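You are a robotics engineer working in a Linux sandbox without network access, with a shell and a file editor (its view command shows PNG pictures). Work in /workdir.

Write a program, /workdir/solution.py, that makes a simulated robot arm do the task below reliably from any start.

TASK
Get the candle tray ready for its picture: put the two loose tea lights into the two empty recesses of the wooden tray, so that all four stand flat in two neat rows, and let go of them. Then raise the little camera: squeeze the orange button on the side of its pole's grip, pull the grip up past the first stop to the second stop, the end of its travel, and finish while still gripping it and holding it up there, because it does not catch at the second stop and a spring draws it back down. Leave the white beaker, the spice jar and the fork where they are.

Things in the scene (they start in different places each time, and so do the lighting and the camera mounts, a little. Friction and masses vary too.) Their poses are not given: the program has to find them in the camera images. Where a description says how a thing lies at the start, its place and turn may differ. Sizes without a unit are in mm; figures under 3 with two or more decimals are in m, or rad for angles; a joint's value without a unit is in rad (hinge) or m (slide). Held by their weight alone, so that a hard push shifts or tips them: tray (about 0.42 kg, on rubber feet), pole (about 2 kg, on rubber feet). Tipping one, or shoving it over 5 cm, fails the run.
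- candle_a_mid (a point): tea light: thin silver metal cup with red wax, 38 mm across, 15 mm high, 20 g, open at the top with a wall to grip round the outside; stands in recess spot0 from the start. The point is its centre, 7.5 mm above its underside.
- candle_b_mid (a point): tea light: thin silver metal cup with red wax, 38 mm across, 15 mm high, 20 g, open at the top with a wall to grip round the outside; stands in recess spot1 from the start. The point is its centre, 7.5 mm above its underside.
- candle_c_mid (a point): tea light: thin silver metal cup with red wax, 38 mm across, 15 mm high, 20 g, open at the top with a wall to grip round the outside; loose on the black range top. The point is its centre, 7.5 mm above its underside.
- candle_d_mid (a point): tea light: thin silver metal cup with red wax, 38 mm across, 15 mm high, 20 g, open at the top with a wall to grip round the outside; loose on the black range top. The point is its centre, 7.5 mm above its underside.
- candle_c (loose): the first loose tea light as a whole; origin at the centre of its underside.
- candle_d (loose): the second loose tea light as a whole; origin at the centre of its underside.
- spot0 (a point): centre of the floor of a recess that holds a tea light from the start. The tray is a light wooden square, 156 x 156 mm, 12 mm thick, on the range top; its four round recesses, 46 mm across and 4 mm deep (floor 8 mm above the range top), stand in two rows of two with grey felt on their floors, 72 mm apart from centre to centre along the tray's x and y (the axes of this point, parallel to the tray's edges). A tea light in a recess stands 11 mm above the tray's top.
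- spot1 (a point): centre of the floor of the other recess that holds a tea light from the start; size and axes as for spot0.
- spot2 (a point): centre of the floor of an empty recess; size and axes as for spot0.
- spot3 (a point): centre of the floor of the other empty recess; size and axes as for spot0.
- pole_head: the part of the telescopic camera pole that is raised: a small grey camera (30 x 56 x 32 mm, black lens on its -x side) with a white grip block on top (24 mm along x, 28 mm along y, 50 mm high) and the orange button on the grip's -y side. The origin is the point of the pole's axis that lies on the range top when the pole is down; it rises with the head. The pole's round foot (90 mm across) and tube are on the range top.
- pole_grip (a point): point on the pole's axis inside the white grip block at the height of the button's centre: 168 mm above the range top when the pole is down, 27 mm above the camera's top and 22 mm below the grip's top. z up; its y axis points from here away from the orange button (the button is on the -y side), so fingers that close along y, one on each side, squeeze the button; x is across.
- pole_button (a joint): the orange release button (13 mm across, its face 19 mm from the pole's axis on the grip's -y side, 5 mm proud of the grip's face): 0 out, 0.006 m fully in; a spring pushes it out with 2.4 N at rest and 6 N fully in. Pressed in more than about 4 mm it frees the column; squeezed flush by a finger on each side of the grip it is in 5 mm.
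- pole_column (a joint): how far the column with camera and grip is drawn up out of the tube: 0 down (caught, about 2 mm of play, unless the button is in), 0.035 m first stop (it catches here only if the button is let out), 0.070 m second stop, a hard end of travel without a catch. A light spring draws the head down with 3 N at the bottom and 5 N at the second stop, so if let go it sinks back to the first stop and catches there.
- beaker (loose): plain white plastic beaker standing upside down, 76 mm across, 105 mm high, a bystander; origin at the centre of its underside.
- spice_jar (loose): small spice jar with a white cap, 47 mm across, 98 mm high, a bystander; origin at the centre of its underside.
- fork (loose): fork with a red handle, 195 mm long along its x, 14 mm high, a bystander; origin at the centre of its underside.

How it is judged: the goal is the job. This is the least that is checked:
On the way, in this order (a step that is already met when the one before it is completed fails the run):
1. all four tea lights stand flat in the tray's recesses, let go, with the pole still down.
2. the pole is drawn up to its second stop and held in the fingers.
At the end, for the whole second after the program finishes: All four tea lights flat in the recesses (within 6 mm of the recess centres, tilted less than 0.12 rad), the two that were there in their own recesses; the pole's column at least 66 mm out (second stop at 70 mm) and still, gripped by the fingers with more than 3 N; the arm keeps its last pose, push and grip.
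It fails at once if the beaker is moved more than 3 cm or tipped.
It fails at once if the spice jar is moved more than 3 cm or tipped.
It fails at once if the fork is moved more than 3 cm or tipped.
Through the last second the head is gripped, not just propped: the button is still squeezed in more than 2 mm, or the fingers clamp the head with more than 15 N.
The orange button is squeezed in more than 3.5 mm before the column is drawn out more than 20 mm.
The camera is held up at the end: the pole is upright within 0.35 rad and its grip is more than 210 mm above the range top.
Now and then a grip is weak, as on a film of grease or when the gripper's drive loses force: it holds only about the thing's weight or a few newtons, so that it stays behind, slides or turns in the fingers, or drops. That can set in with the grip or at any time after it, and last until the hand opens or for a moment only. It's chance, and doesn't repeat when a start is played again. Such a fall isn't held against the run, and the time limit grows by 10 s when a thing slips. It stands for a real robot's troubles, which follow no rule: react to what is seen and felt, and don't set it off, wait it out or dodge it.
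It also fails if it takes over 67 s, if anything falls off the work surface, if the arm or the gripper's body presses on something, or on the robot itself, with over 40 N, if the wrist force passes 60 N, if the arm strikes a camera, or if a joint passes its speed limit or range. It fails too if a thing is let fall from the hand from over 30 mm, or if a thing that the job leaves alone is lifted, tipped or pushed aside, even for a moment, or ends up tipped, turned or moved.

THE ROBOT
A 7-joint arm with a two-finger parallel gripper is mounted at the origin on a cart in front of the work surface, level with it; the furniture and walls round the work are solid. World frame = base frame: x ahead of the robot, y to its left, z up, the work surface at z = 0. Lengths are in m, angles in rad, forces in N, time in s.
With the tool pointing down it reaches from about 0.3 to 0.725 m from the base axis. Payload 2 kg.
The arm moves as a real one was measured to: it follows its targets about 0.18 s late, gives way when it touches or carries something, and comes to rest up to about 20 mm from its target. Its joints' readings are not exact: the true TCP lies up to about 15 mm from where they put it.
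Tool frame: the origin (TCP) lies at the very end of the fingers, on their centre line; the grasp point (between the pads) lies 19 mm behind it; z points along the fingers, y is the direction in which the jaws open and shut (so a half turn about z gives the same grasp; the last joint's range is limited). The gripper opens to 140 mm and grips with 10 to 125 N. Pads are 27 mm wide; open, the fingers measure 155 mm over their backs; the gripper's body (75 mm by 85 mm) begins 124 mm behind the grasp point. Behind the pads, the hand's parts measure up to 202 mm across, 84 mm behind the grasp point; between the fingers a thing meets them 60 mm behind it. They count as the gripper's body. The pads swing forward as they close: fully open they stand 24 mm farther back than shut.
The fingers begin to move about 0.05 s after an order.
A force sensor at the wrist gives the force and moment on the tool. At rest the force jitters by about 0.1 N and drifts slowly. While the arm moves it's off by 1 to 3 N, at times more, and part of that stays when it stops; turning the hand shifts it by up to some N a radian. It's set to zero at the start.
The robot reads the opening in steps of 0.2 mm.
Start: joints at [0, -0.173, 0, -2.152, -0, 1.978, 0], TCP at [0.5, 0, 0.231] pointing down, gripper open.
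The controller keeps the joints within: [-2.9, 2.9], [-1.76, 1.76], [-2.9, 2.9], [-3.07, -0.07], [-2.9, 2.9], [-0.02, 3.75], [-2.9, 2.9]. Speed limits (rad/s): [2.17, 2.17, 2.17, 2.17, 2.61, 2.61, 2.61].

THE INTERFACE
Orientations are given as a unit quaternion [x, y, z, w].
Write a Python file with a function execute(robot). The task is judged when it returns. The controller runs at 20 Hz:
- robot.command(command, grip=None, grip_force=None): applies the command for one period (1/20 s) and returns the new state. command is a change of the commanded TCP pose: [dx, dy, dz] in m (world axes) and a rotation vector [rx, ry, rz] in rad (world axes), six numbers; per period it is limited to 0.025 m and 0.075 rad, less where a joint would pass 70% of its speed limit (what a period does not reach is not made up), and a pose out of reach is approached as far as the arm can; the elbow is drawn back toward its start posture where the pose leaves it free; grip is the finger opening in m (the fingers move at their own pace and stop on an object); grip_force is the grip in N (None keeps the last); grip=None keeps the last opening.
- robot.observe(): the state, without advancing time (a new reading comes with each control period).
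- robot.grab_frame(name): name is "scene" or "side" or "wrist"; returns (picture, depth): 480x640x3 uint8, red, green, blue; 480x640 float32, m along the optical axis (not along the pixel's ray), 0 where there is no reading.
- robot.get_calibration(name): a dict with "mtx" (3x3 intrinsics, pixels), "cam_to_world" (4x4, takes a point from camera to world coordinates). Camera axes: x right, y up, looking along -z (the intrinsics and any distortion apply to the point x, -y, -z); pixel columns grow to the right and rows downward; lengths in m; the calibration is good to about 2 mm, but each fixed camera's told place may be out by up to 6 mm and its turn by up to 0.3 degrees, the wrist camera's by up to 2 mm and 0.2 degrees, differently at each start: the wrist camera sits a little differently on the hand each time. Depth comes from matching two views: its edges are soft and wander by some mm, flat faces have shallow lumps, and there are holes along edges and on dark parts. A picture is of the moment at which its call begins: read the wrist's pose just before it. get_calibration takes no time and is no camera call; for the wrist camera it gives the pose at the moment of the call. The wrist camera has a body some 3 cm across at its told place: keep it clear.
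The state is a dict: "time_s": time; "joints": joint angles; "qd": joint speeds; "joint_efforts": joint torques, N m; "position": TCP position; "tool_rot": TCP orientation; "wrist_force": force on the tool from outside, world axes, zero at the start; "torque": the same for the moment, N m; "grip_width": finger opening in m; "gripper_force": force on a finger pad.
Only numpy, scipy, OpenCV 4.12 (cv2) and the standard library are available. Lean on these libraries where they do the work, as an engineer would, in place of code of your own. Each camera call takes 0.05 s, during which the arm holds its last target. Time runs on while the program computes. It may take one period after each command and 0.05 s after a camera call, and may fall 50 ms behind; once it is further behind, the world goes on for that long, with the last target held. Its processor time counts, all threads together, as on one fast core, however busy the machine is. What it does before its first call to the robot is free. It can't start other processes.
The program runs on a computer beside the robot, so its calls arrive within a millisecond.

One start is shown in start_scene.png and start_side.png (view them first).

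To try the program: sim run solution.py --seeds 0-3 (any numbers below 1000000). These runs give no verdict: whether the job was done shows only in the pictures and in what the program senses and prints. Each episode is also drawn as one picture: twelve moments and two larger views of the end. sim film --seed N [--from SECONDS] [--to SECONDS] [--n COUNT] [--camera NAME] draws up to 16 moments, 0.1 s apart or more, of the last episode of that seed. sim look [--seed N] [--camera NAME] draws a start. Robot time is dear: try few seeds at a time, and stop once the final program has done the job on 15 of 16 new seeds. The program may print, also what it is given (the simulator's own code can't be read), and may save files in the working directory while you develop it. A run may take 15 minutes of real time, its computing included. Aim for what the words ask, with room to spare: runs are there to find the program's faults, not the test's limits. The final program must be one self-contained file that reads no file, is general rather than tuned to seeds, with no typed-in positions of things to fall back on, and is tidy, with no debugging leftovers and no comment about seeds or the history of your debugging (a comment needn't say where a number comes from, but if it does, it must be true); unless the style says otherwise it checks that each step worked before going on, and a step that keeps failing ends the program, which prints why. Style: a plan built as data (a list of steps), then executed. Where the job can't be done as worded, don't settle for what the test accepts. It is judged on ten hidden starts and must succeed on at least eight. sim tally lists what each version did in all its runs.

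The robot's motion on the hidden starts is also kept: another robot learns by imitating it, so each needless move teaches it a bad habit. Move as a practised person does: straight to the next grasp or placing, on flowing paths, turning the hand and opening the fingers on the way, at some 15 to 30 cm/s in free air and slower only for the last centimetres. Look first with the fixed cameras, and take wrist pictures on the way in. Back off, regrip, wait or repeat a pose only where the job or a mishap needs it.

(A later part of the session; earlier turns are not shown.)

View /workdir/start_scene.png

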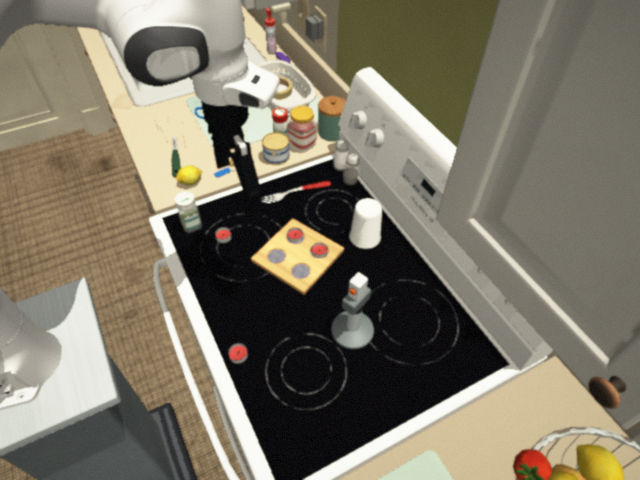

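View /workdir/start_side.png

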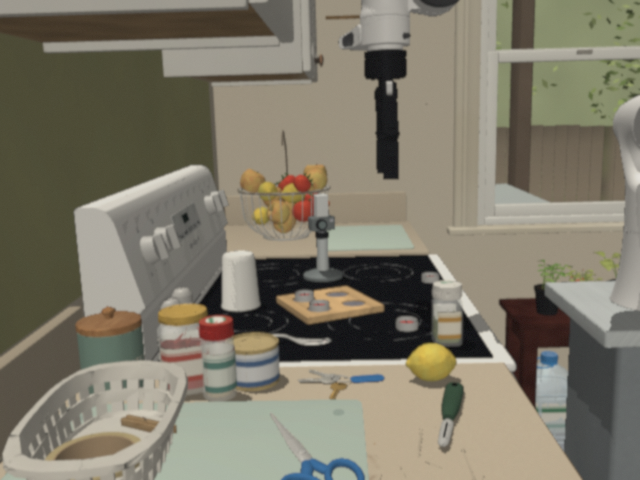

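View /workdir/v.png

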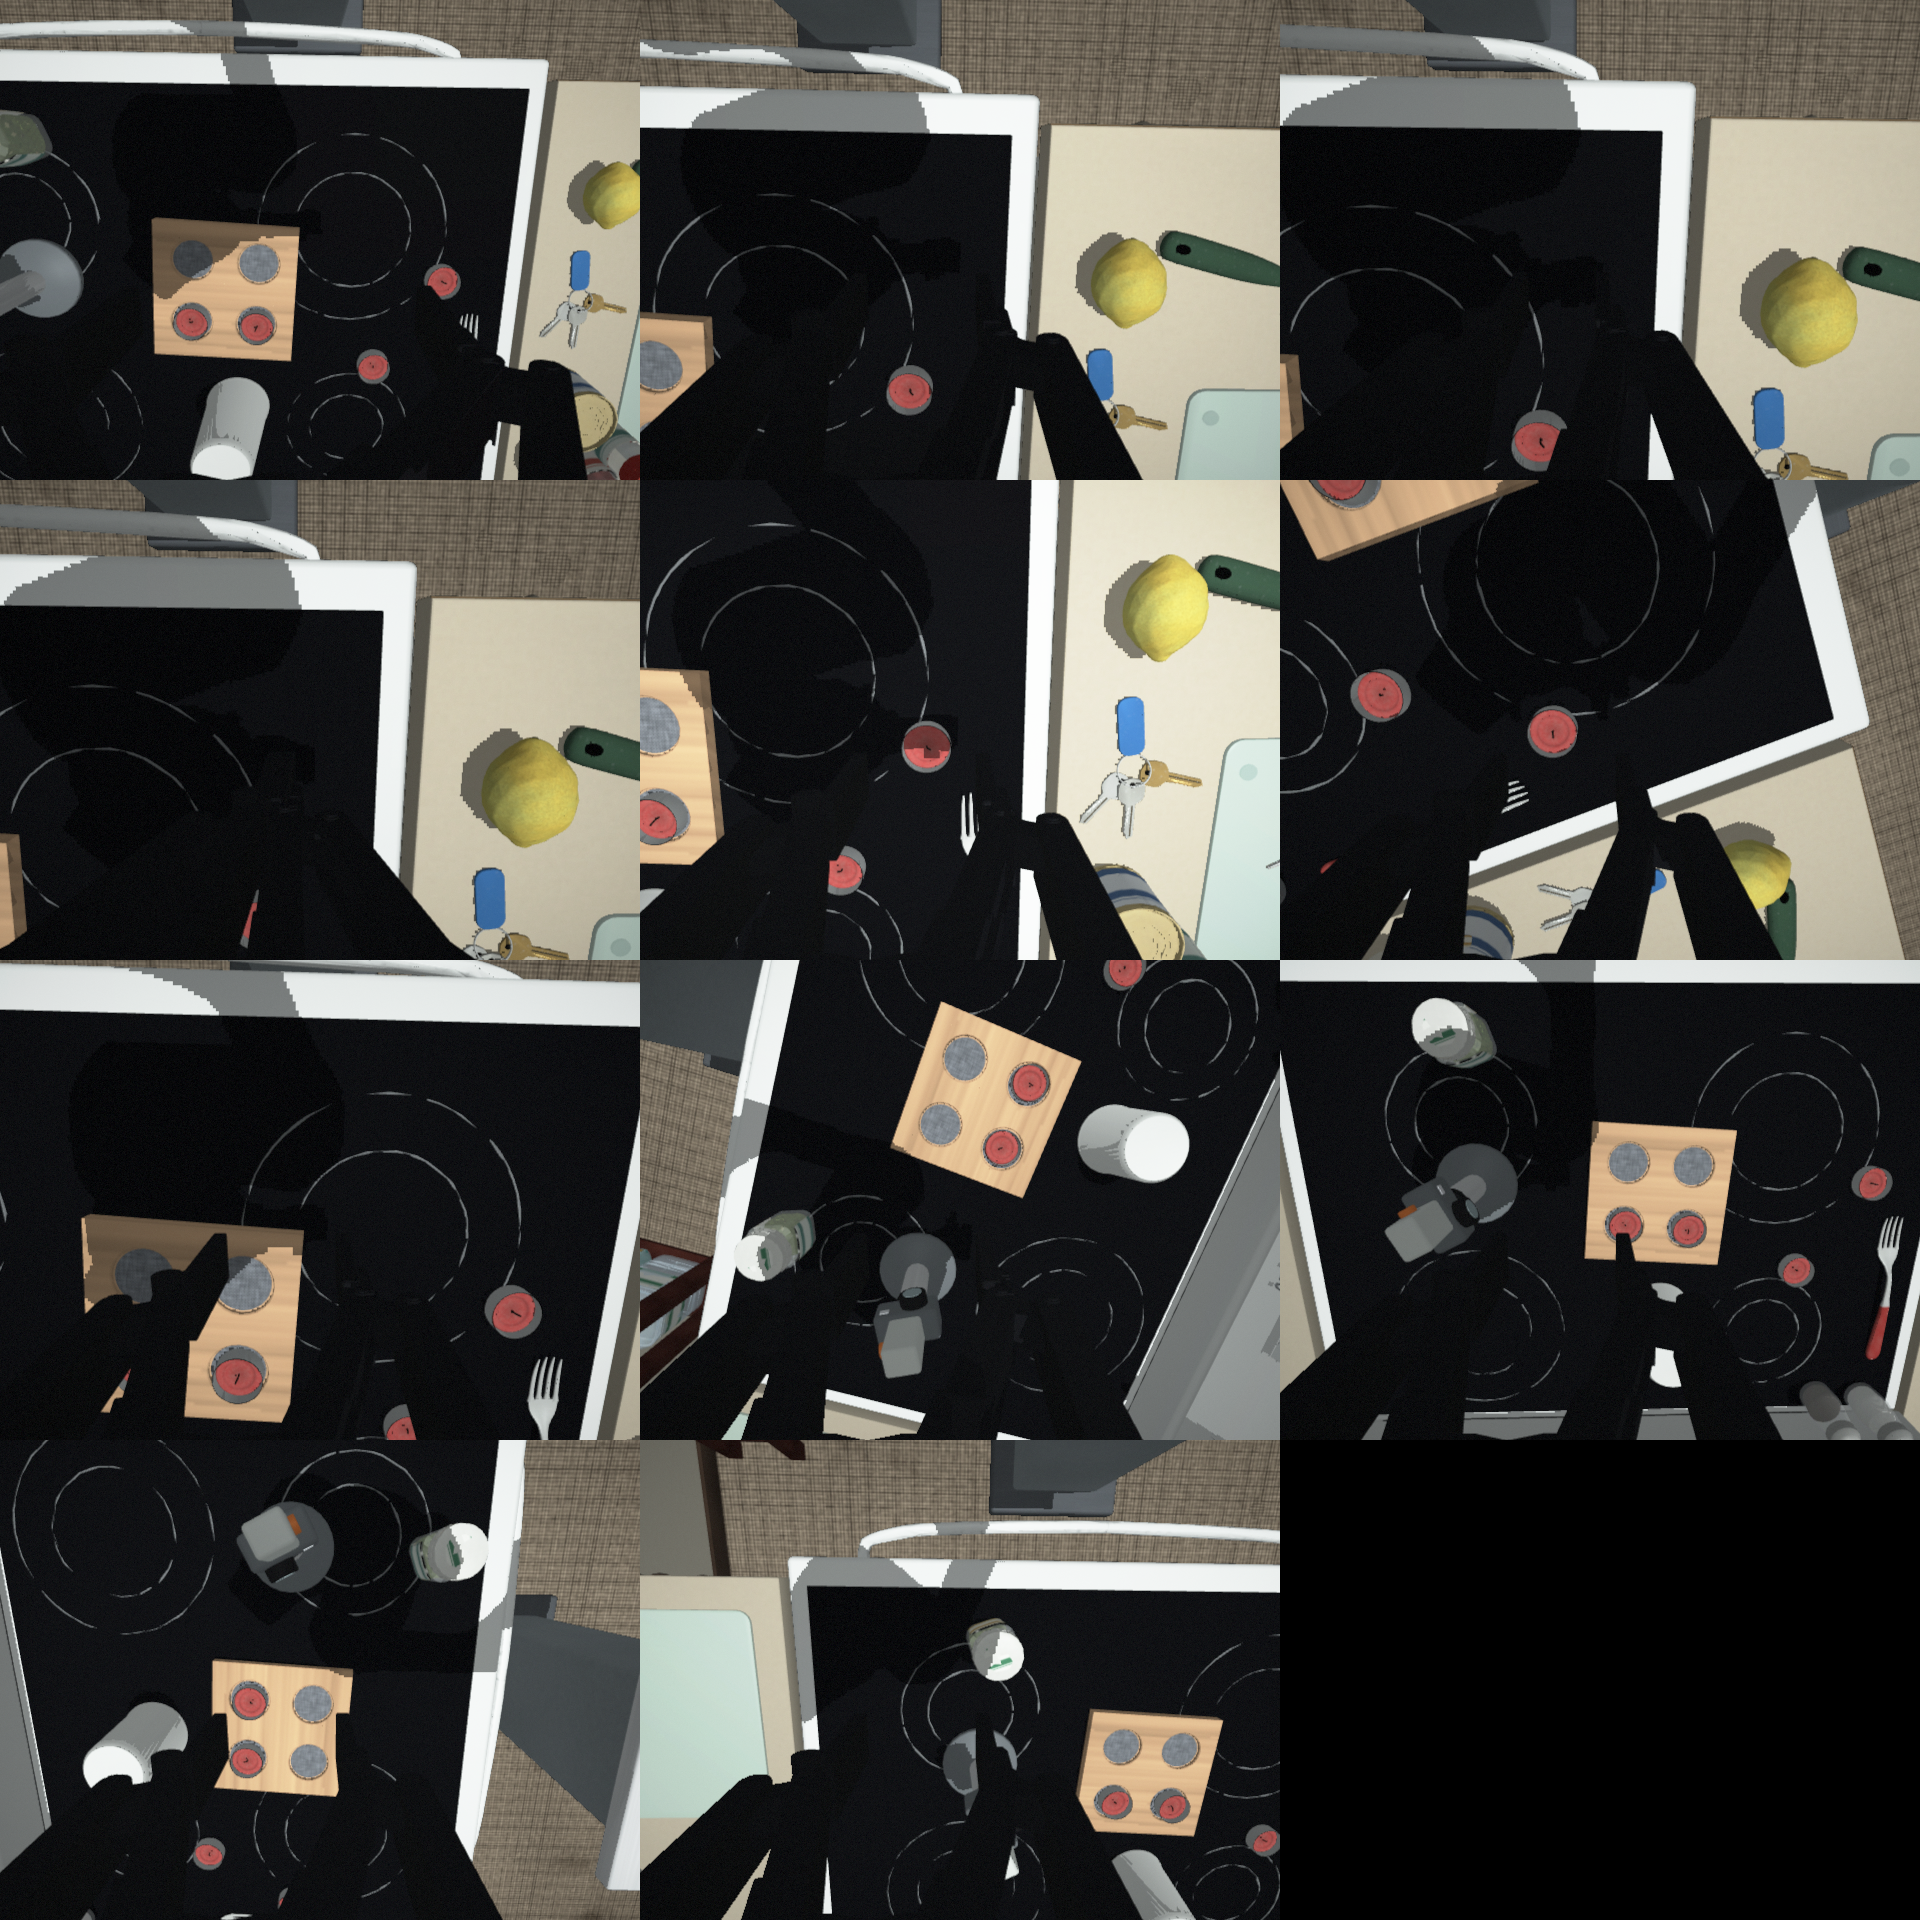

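```bash
cd /workdir; cat > kin.py <<'E'
import numpy as np
from scipy.spatial.transform import Rotation as R
DH=[(0,.333,0),(0,0,-np.pi/2),(0,.316,np.pi/2),(.0825,0,np.pi/2),(-.0825,.384,-np.pi/2),(0,0,np.pi/2),(.088,0,np.pi/2)]
def frames(q):
    T=np.eye(4);F=[]
    for (a,d,al),t in zip(DH,q):
        ca,sa,c,s=np.cos(al),np.sin(al),np.cos(t),np.sin(t)
        T=T@np.array([[c,-s,0,a],[s*ca,c*ca,-sa,-d*sa],[s*sa,c*sa,ca,d*ca],[0,0,0,1]]);F.append(T)
    return F
TOOL=np.eye(4)
def fk(q):
    F=frames(q);T=F[-1]@TOOL
    J=np.array([np.r_[np.cross(f[:3,2],T[:3,3]-f[:3,3]),f[:3,2]] for f in F]).T
    return T,J
E
python3 - <<'E'
import pickle,numpy as np,kin
from kin import *
np.set_printoptions(suppress=True,precision=4,linewidth=200)
log,pics=pickle.load(open('exp/e1.pkl','rb'))
for c,s in log[::80]:
    T=np.eye(4);T[:3,:3]=R.from_quat(s['tool_rot']).as_matrix();T[:3,3]=s['position']
    X=np.linalg.inv(frames(s['joints'])[-1])@T;print(X[:3,3],R.from_matrix(X[:3,:3]).as_rotvec(),s['joints'])
for p in pics[:3]:
    s=p[1];T=np.eye(4);T[:3,:3]=R.from_quat(s['tool_rot']).as_matrix();T[:3,3]=s['position']
    print(np.linalg.inv(T)@p[2]['cam_to_world'])
for tag,s,c,(im,dp),_,_ in pics:
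    K=c['mtx'];T=c['cam_to_world'];v,u=np.mgrid[:480,:640]
    P=np.stack([(u-K[0,2])/K[0,0]*dp,-(v-K[1,2])/K[1,1]*dp,-dp],-1)@T[:3,:3].T+T[:3,3]
    m=(dp>0)&(im.max(-1)<60)&(abs(P[...,2])<.025)&(abs(P[...,1])<.33)&(P[...,0]>.37)&(P[...,0]<.8)
    Q=P[m]-[*s['position'][:2],0]
    for i in range(5):
        A=np.c_[Q[:,0],Q[:,1],np.ones(len(Q))];w=np.linalg.lstsq(A,Q[:,2],rcond=None)[0];r=Q[:,2]-A@w;Q=Q[abs(r)<2.5*r.std()]
    print(tag,s['position'],w*1000,r.std()*1000,len(Q))
E
```

```text
[-0.     -0.      0.3509] [ 0.  0. -0.] [-0.     -0.1711 -0.     -2.1512 -0.      1.9785  0.    ]
[-0.     -0.      0.3509] [ 0. -0.  0.] [ 0.3041  0.0872  0.0834 -2.3878  0.0068  2.4549  0.3686]
[-0.     -0.      0.3509] [ 0. -0.  0.] [ 0.3836  0.1094  0.0404 -2.3664  0.0068  2.4563  0.4031]
[-0.     -0.      0.3509] [ 0. -0.  0.] [ 0.384   0.0803  0.0106 -2.3849  0.0068  2.4477  0.4035]
[ 0.     -0.      0.3509] [ 0.  0. -0.] [ 0.2441  0.1976  0.0507 -2.0635 -0.0002  2.2742 -0.8844]
[-0.     -0.      0.3509] [ 0. -0.  0.] [-0.1011 -0.0704 -0.1145 -2.0097 -0.0002  1.9622  0.6451]
[ 0.     -0.      0.3509] [ 0.  0. -0.] [-0.2611  0.036  -0.0384 -1.8765 -0.0002  1.9279 -0.3771]
[ 0.     -0.      0.3509] [ 0.  0. -0.] [-0.536  -0.051  -0.125  -1.9735 -0.0002  1.9159 -0.6963]
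[[-0.0008 -0.9693 -0.2459 -0.0822]
 [-1.      0.0007  0.0003 -0.0215]
 [-0.0001  0.2459 -0.9693 -0.2241]
 [ 0.      0.      0.      1.    ]]
[[-0.0008 -0.9693 -0.2459 -0.0822]
 [-1.      0.0007  0.0003 -0.0215]
 [-0.0001  0.2459 -0.9693 -0.2241]
 [ 0.      0.      0.      1.    ]]
[[-0.0008 -0.9693 -0.2459 -0.0822]
 [-1.      0.0007  0.0003 -0.0215]
 [-0.0001  0.2459 -0.9693 -0.2241]
 [ 0.      0.      0.      1.    ]]
start [0.5    0.     0.2303] [  3.2262 -28.8658   1.8837] 0.8135436458605586 102655
a [0.456  0.187  0.0989] [ 11.7647 -22.1396   1.9415] 0.6836458952384501 69293
b [0.4552 0.1895 0.0375] [ 10.9267 -19.7052   1.8454] 0.641331869038602 72866
closed [0.4554 0.189  0.0375] [ 10.7733 -19.6121   1.8626] 0.6396424777560252 71252
c [0.56   0.1707 0.0965] [ 10.7333 -25.2675   2.3998] 0.7011246674449069 107140
d [0.5582 0.1728 0.0963] [ 13.2196 -23.792    2.2563] 0.6940054335278801 124697
tray [ 0.5004 -0.0026  0.0758] [  3.4781 -24.1991   1.9606] 0.6707601769453907 146353
pole [ 0.55   -0.1728  0.2453] [ -7.5408 -28.9541   2.1255] 0.849651254877635 80171
pole2 [ 0.5509 -0.1703  0.2454] [ -4.872  -30.8254   2.1255] 0.8362558947861315 107199
pole3 [ 0.5488 -0.1694  0.2448] [ -2.0444 -27.9992   2.1169] 0.8294801807339905 74556
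far [ 0.4249 -0.3343  0.2462] [-14.5526 -26.2354   1.738 ] 0.8294102658799 50245
```

```bash
cd /workdir; sed -i 's/^TOOL=np.eye(4)/TOOL=np.eye(4);TOOL[2,3]=.3509/' kin.py; cat > plot.py <<'E'
import numpy as np,cv2
def plot(panels,t,fn='v.png',W=1800,H=220):
    out=[]
    for name,ys in panels:
        im=np.full((H,W,3),255,np.uint8);ys=np.atleast_2d(ys);lo,hi=np.nanmin(ys),np.nanmax(ys);hi+=1e-9
        f=lambda y:(H-10-(np.asarray(y)-lo)/(hi-lo)*(H-20))
        X=(t-t[0])/(t[-1]-t[0])*(W-1)
        for k in range(int(t[0])+1,int(t[-1])+1):
            x=int((k-t[0])/(t[-1]-t[0])*(W-1));cv2.line(im,(x,0),(x,H),(230,230,230));cv2.putText(im,str(k),(x,H-2),0,.35,(0,0,0))
        cv2.line(im,(0,int(f(0))),(W,int(f(0))),(180,180,180))
        for y,c in zip(ys,[(0,0,220),(0,160,0),(220,0,0),(0,0,0),(200,0,200),(0,150,200)]):
            cv2.polylines(im,[np.c_[X,f(y)].astype(np.int32)],False,c,1,cv2.LINE_AA)
        cv2.putText(im,'%s [%.4g, %.4g]'%(name,lo,hi),(5,14),0,.5,(0,0,0));im[-1]=0;out.append(im)
    cv2.imwrite(fn,np.vstack(out))
E
cat > ident.py <<'E'
import pickle,numpy as np
from kin import *
from plot import plot
np.set_printoptions(suppress=True,precision=4,linewidth=200)
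log,pics=pickle.load(open('exp/e1.pkl','rb'))
t=np.array([s['time_s'] for c,s in log]);q=np.array([s['joints'] for c,s in log]);qd=np.array([s['qd'] for c,s in log])
q0=np.array([0,-.173,0,-2.152,0,1.978,0]);q0=q[0].copy()
def targets(g):
    qt=q0.copy();T0=fk(qt)[0];out=[]
    for c,s in log:
        Rt=R.from_rotvec([0,0,c[3]]).as_matrix()@T0[:3,:3]
        T,J=fk(qt);qt=qt+(np.eye(7)-np.linalg.pinv(J)@J)@(g*(q0-qt))
        for i in range(3):
            T,J=fk(qt);e=np.r_[c[:3]-T[:3,3],R.from_matrix(Rt@T[:3,:3].T).as_rotvec()];qt=qt+np.linalg.pinv(J)@e
        out.append(qt)
    return np.array(out)
for g in (0,.01,.02,.05,.1,.2,.5):
    qt=targets(g);e=qt-q;res=[];W=[]
    for j in range(7):
        m=abs(qd[:,j])>.02
        A=np.c_[qd[:,j],np.sign(qd[:,j]),np.ones(len(t)),np.gradient(qd[:,j],t)][m];w=np.linalg.lstsq(A,e[m,j],rcond=None)[0];res.append((e[m,j]-A@w).std() if m.sum() else 0);W.append(w)
    print(g,np.array(res)*1000)
    if g==.05: print(np.array(W));P=[('j%d'%(j+1),[e[:,j]-W[j][0]*qd[:,j]-W[j][3]*np.gradient(qd[:,j],t),np.clip(qd[:,j]*.2,-.01,.01)]) for j in range(7)]
plot(P,t)
E
python3 ident.py
```

View /workdir/v.png

```text
0 [75.6706 11.2384 74.5216 13.971   0.0272  4.5691 19.617 ]
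0.01 [100.3123  11.3221  97.1219  13.9747   0.0274   4.5475  16.9931]
0.02 [103.6478  11.3384 100.4667  13.9755   0.0275   4.5448  16.6088]
0.05 [106.7312  11.3575 103.391   13.976    0.0279   4.5415  16.2781]
[[ 0.3218 -0.0494 -0.0353  0.0584]
 [ 0.1562  0.0253 -0.008   0.0298]
 [ 0.4297 -0.0522  0.0356 -0.0084]
 [ 0.21    0.0221  0.0036  0.0183]
 [ 0.1316  0.0202 -0.0104  0.0005]
 [ 0.1541  0.0339 -0.0065  0.015 ]
 [ 0.1879  0.0176  0.0079  0.0117]]
0.1 [108.994   11.3705 105.5923  13.9757   0.0284   4.538   16.1348]
0.2 [110.4914  11.3832 107.3503  13.9753   0.0291   4.5351  16.0493]
0.5 [111.3184  11.3911 108.5559  13.9751   0.0297   4.5331  15.967 ]
```

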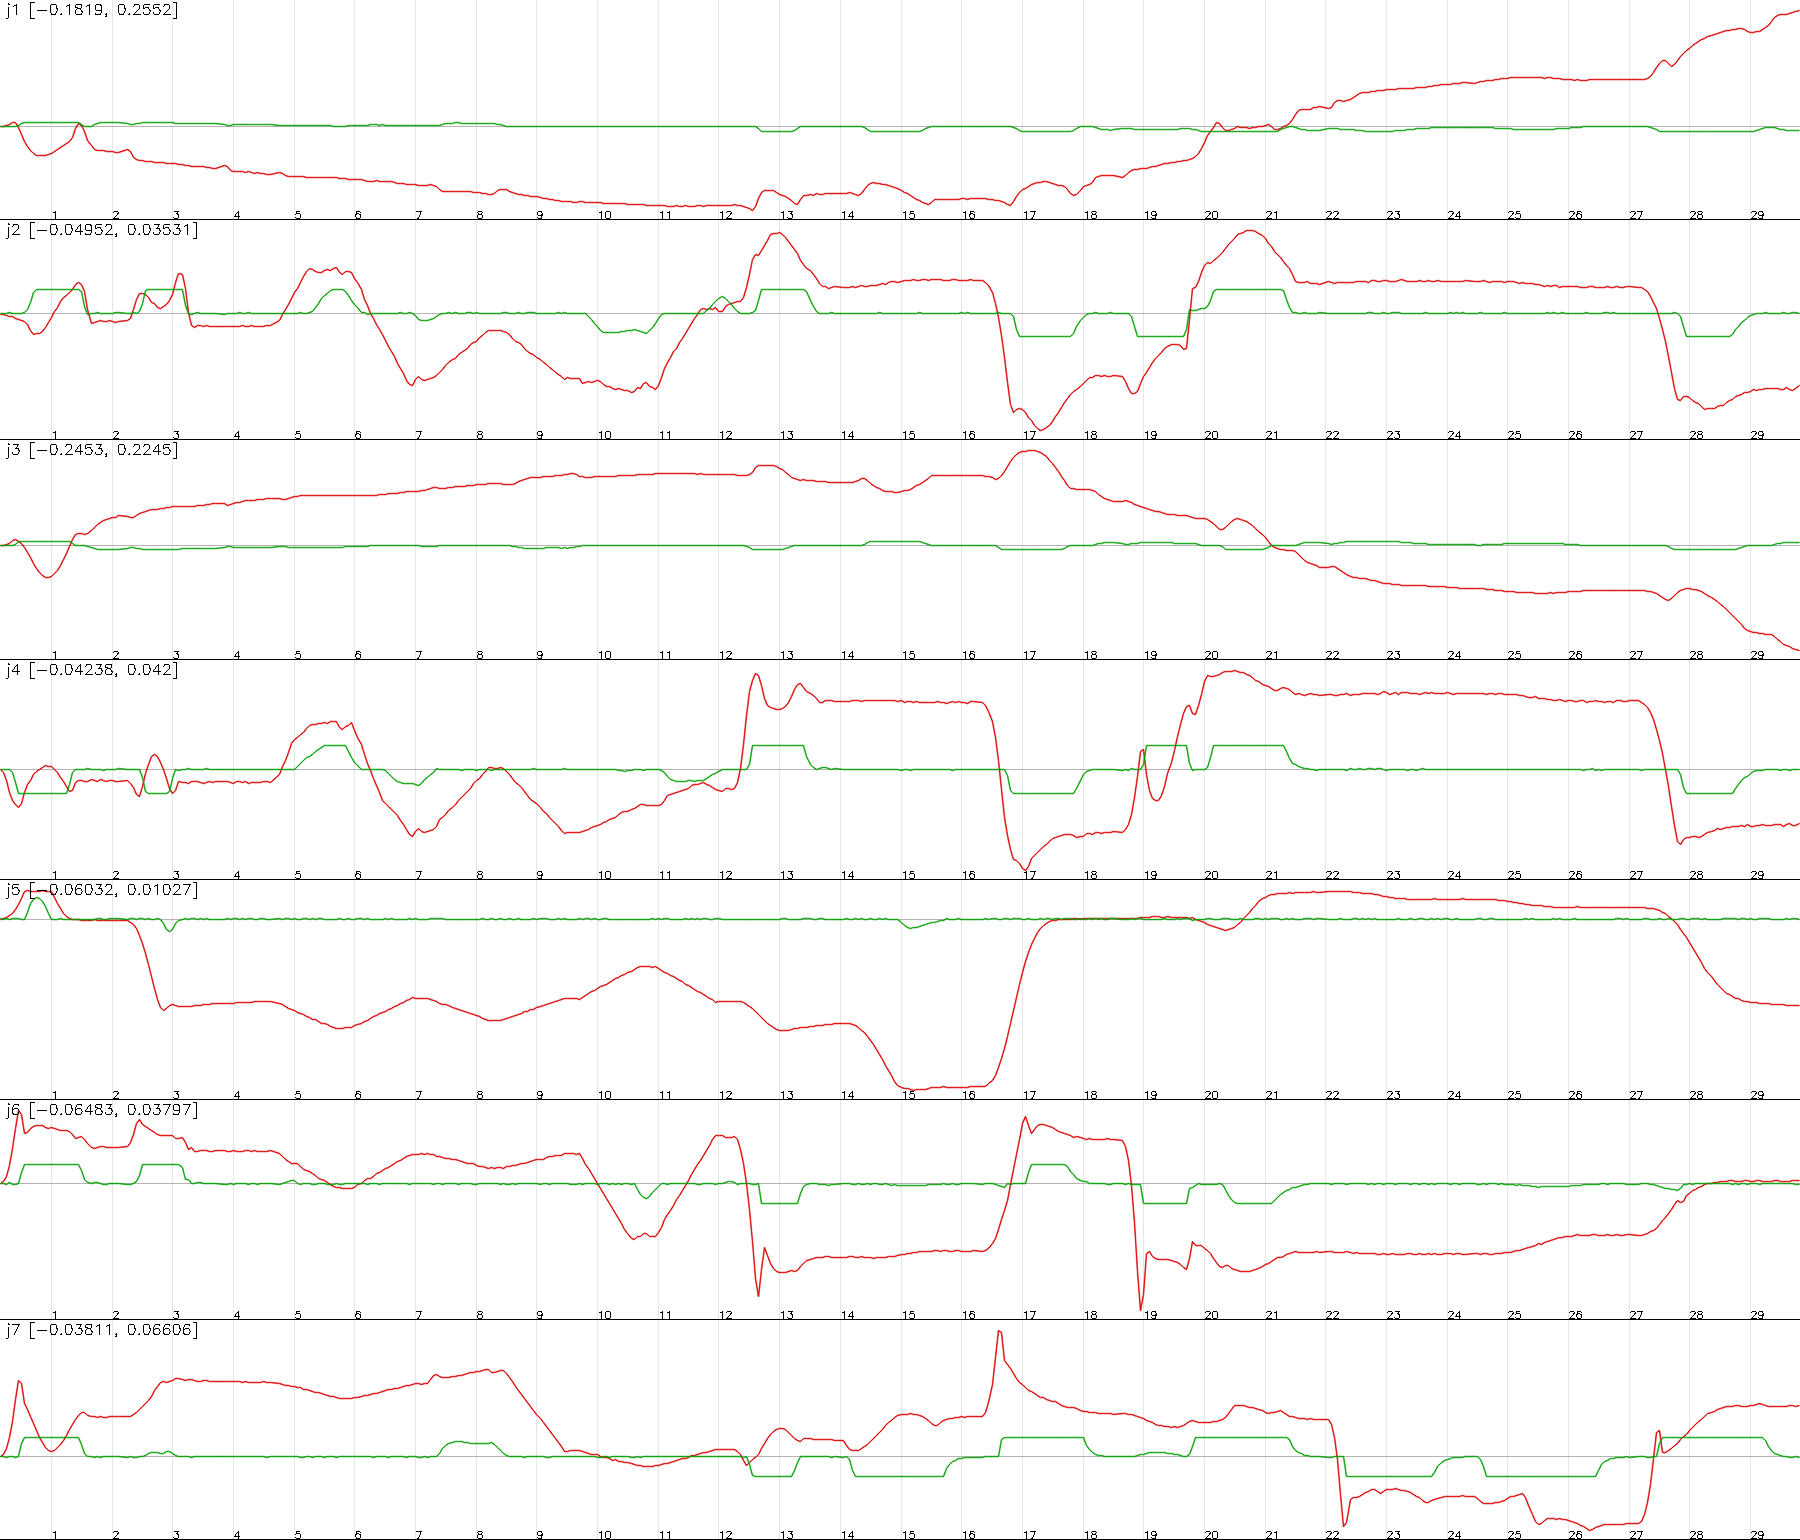

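```bash
cd /workdir; which gcc cc g++; cat > armsim.py <<'E'
import pickle,numpy as np
from kin import *
MASS=[4.97,.647,3.229,3.588,1.226,1.667,.736+1.6]
COM=[(0.0039,.0021,-.0476),(-.0031,-.0287,.0035),(.0275,.0393,-.0665),(-.0532,.1044,.0275),(-.012,.041,-.0384),(.06,-.014,-.0105),(0,0,.15)]
def mass(q):
    F=frames(q);M=np.zeros((7,7))
    for i in range(7):
        c=F[i][:3,:3]@COM[i]+F[i][:3,3];Jv=np.zeros((3,7));Jw=np.zeros((3,7))
        for j in range(i+1): Jv[:,j]=np.cross(F[j][:3,2],c-F[j][:3,3]);Jw[:,j]=F[j][:3,2]
        M+=MASS[i]*Jv.T@Jv+[.01,.015,.025,.025,.025,.004,.008][i]*Jw.T@Jw
    return M
def ik(qt,p,Rt,g,q0):
    T,J=fk(qt);z=np.zeros(7);z[2]=-g*qt[2];qt=qt+(np.eye(7)-np.linalg.pinv(J)@J)@z
    for i in range(2):
        T,J=fk(qt);e=np.r_[p-T[:3,3],R.from_matrix(Rt@T[:3,:3].T).as_rotvec()];qt=qt+np.linalg.pinv(J)@e
    return qt
def unpack(x):
    e=np.exp(x);return dict(Kq=e[:7],Dq=e[7:14],f=e[14:21],Kx=np.repeat(e[21:23],3),Dx=np.repeat(e[23:25],3),arm=e[25],tau=e[26])
X0=np.log([40,30,50,25,35,25,10,4,6,5,5,3,2,1,.5,1,.5,1,1,.5,.3,400,15,37,2,.15,.04])
def period(P,q,v,qf,qt,M,J,fr,n=4):
    h=.05/n;K=np.diag(P['Kq'])+J.T@(P['Kx'][:,None]*J);D=np.diag(P['Dq'])+J.T@(P['Dx'][:,None]*J)
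    M=M+P['arm']*np.eye(7);A=np.linalg.inv(M+h*D+h*h*K*.5);a=1-np.exp(-h/P['tau']);dg=np.diag(A);f=P['f']*h
    for k in range(n):
        qf=qf+a*(qt-qf);vv=A@(M@v+h*K@(qf-q)+fr)
        for it in range(3):
            for j in range(7):
                new=min(max(fr[j]-vv[j]/dg[j],-f[j]),f[j]);vv+=A[j]*(new-fr[j]);fr[j]=new
        v=vv;q=q+h*v
    return q,v,qf
if __name__=='__main__':
    from scipy.optimize import least_squares
    from multiprocessing import Pool
    np.set_printoptions(suppress=True,precision=3,linewidth=200)
    log,pics=pickle.load(open('exp/e1.pkl','rb'))
    t=np.array([s['time_s'] for c,s in log]);q=np.array([s['joints'] for c,s in log]);R0=fk(q[0])[0][:3,:3]
    def targets(g):
        qt=q[0].copy();out=[]
        for c,s in log: qt=ik(qt,c[:3],R.from_rotvec([0,0,c[3]]).as_matrix()@R0,g,q[0]);out.append(qt)
        return np.array(out)
    best=min((np.std((targets(g)-q)[:,2]-targets(g)[:,2]*0),g) for g in (.02,.03,.04,.05,.07,.1));print(best)
    qt=targets(best[1]);Ms=[mass(a) for a in q];Js=[fk(a)[1] for a in q]
    def res(x):
        P=unpack(x);a=q[0].copy();v=np.zeros(7);qf=a.copy();fr=np.zeros(7);out=[]
        for i in range(1,len(t)):
            for k in range(int(round((t[i]-t[i-1])/.05))-1): a,v,qf=period(P,a,v,qf,qt[i-1],Ms[i],Js[i],fr)
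            a,v,qf=period(P,a,v,qf,qt[i],Ms[i],Js[i],fr);out.append(Js[i]@(a-q[i])*[1,1,1,.2,.2,.2])
        return np.r_[np.ravel(out)*1000,(x-X0)*3]
    print(res(X0).std())
    with Pool(4) as p: r=least_squares(res,X0,diff_step=None,max_nfev=15,workers=p.map,jac='2-point',x_scale=1.)
    print(r.fun[:-27].reshape(-1,6).std(0),unpack(r.x));np.save('armfit.npy',r.x)
E
OMP_NUM_THREADS=1 timeout 900 python3 armsim.py
```

```text
(np.float64(0.014226052909490895), 0.03)
4.428651516323114
[1.369 1.066 1.484 0.349 0.602 1.179] {'Kq': array([87.78 , 27.713, 53.721, 12.587, 90.189, 41.185, 11.5  ]), 'Dq': array([10.362,  3.738,  4.079,  1.834,  2.615,  3.083,  1.242]), 'f': array([0.676, 0.726, 0.609, 0.718, 1.89 , 1.547, 0.422]), 'Kx': array([249.372, 249.372, 249.372,   8.984,   8.984,   8.984]), 'Dx': array([20.9  , 20.9  , 20.9  ,  1.002,  1.002,  1.002]), 'arm': np.float64(0.12415606051076528), 'tau': np.float64(0.10742966274250257)}
which: no gcc in (/usr/local/sbin:/usr/local/bin:/usr/sbin:/usr/bin:/sbin:/bin)
which: no cc in (/usr/local/sbin:/usr/local/bin:/usr/sbin:/usr/bin:/sbin:/bin)
which: no g++ in (/usr/local/sbin:/usr/local/bin:/usr/sbin:/usr/bin:/sbin:/bin)
```

```bash
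cd /workdir; python3 - <<'E'
import re
s=open('armsim.py').read()
s=s.replace("    print(res(X0).std())","    def jac(x):\n        r=list(p.map(res,[x]+list(x+.04*np.eye(len(x)))+list(x-.04*np.eye(len(x)))));n=len(x);return (np.array(r[1:n+1])-np.array(r[n+1:])).T/.08")
s=s.replace("least_squares(res,X0,diff_step=None,max_nfev=15,workers=p.map,jac='2-point',x_scale=1.)","least_squares(res,np.load('armfit.npy'),max_nfev=25,jac=jac)")
s=s.replace("(.02,.03,.04,.05,.07,.1)","(.02,.025,.03,.035,.04)")
s+="""    from plot import plot
    e=r.fun[:-27].reshape(-1,6);plot([('res',e[:,:3].T),('rot',e[:,3:].T),('q3',[qt[1:,2],q[1:,2]]),('q5',[qt[1:,4],q[1:,4]])],t[1:])
"""
open('armsim.py','w').write(s)
E
OMP_NUM_THREADS=1 timeout 1500 python3 armsim.py
```

View /workdir/v.png

```text
(np.float64(0.014226052909490895), 0.03)
[1.361 1.066 1.51  0.35  0.607 1.179] {'Kq': array([88.263, 27.198, 54.338, 12.587, 89.964, 41.288, 11.566]), 'Dq': array([10.464,  3.774,  4.085,  1.825,  2.614,  3.087,  1.237]), 'f': array([0.674, 0.711, 0.612, 0.721, 1.884, 1.552, 0.424]), 'Kx': array([248.984, 248.984, 248.984,   9.007,   9.007,   9.007]), 'Dx': array([20.638, 20.638, 20.638,  1.002,  1.002,  1.002]), 'arm': np.float64(0.12513346773194817), 'tau': np.float64(0.10805953830691213)}
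```

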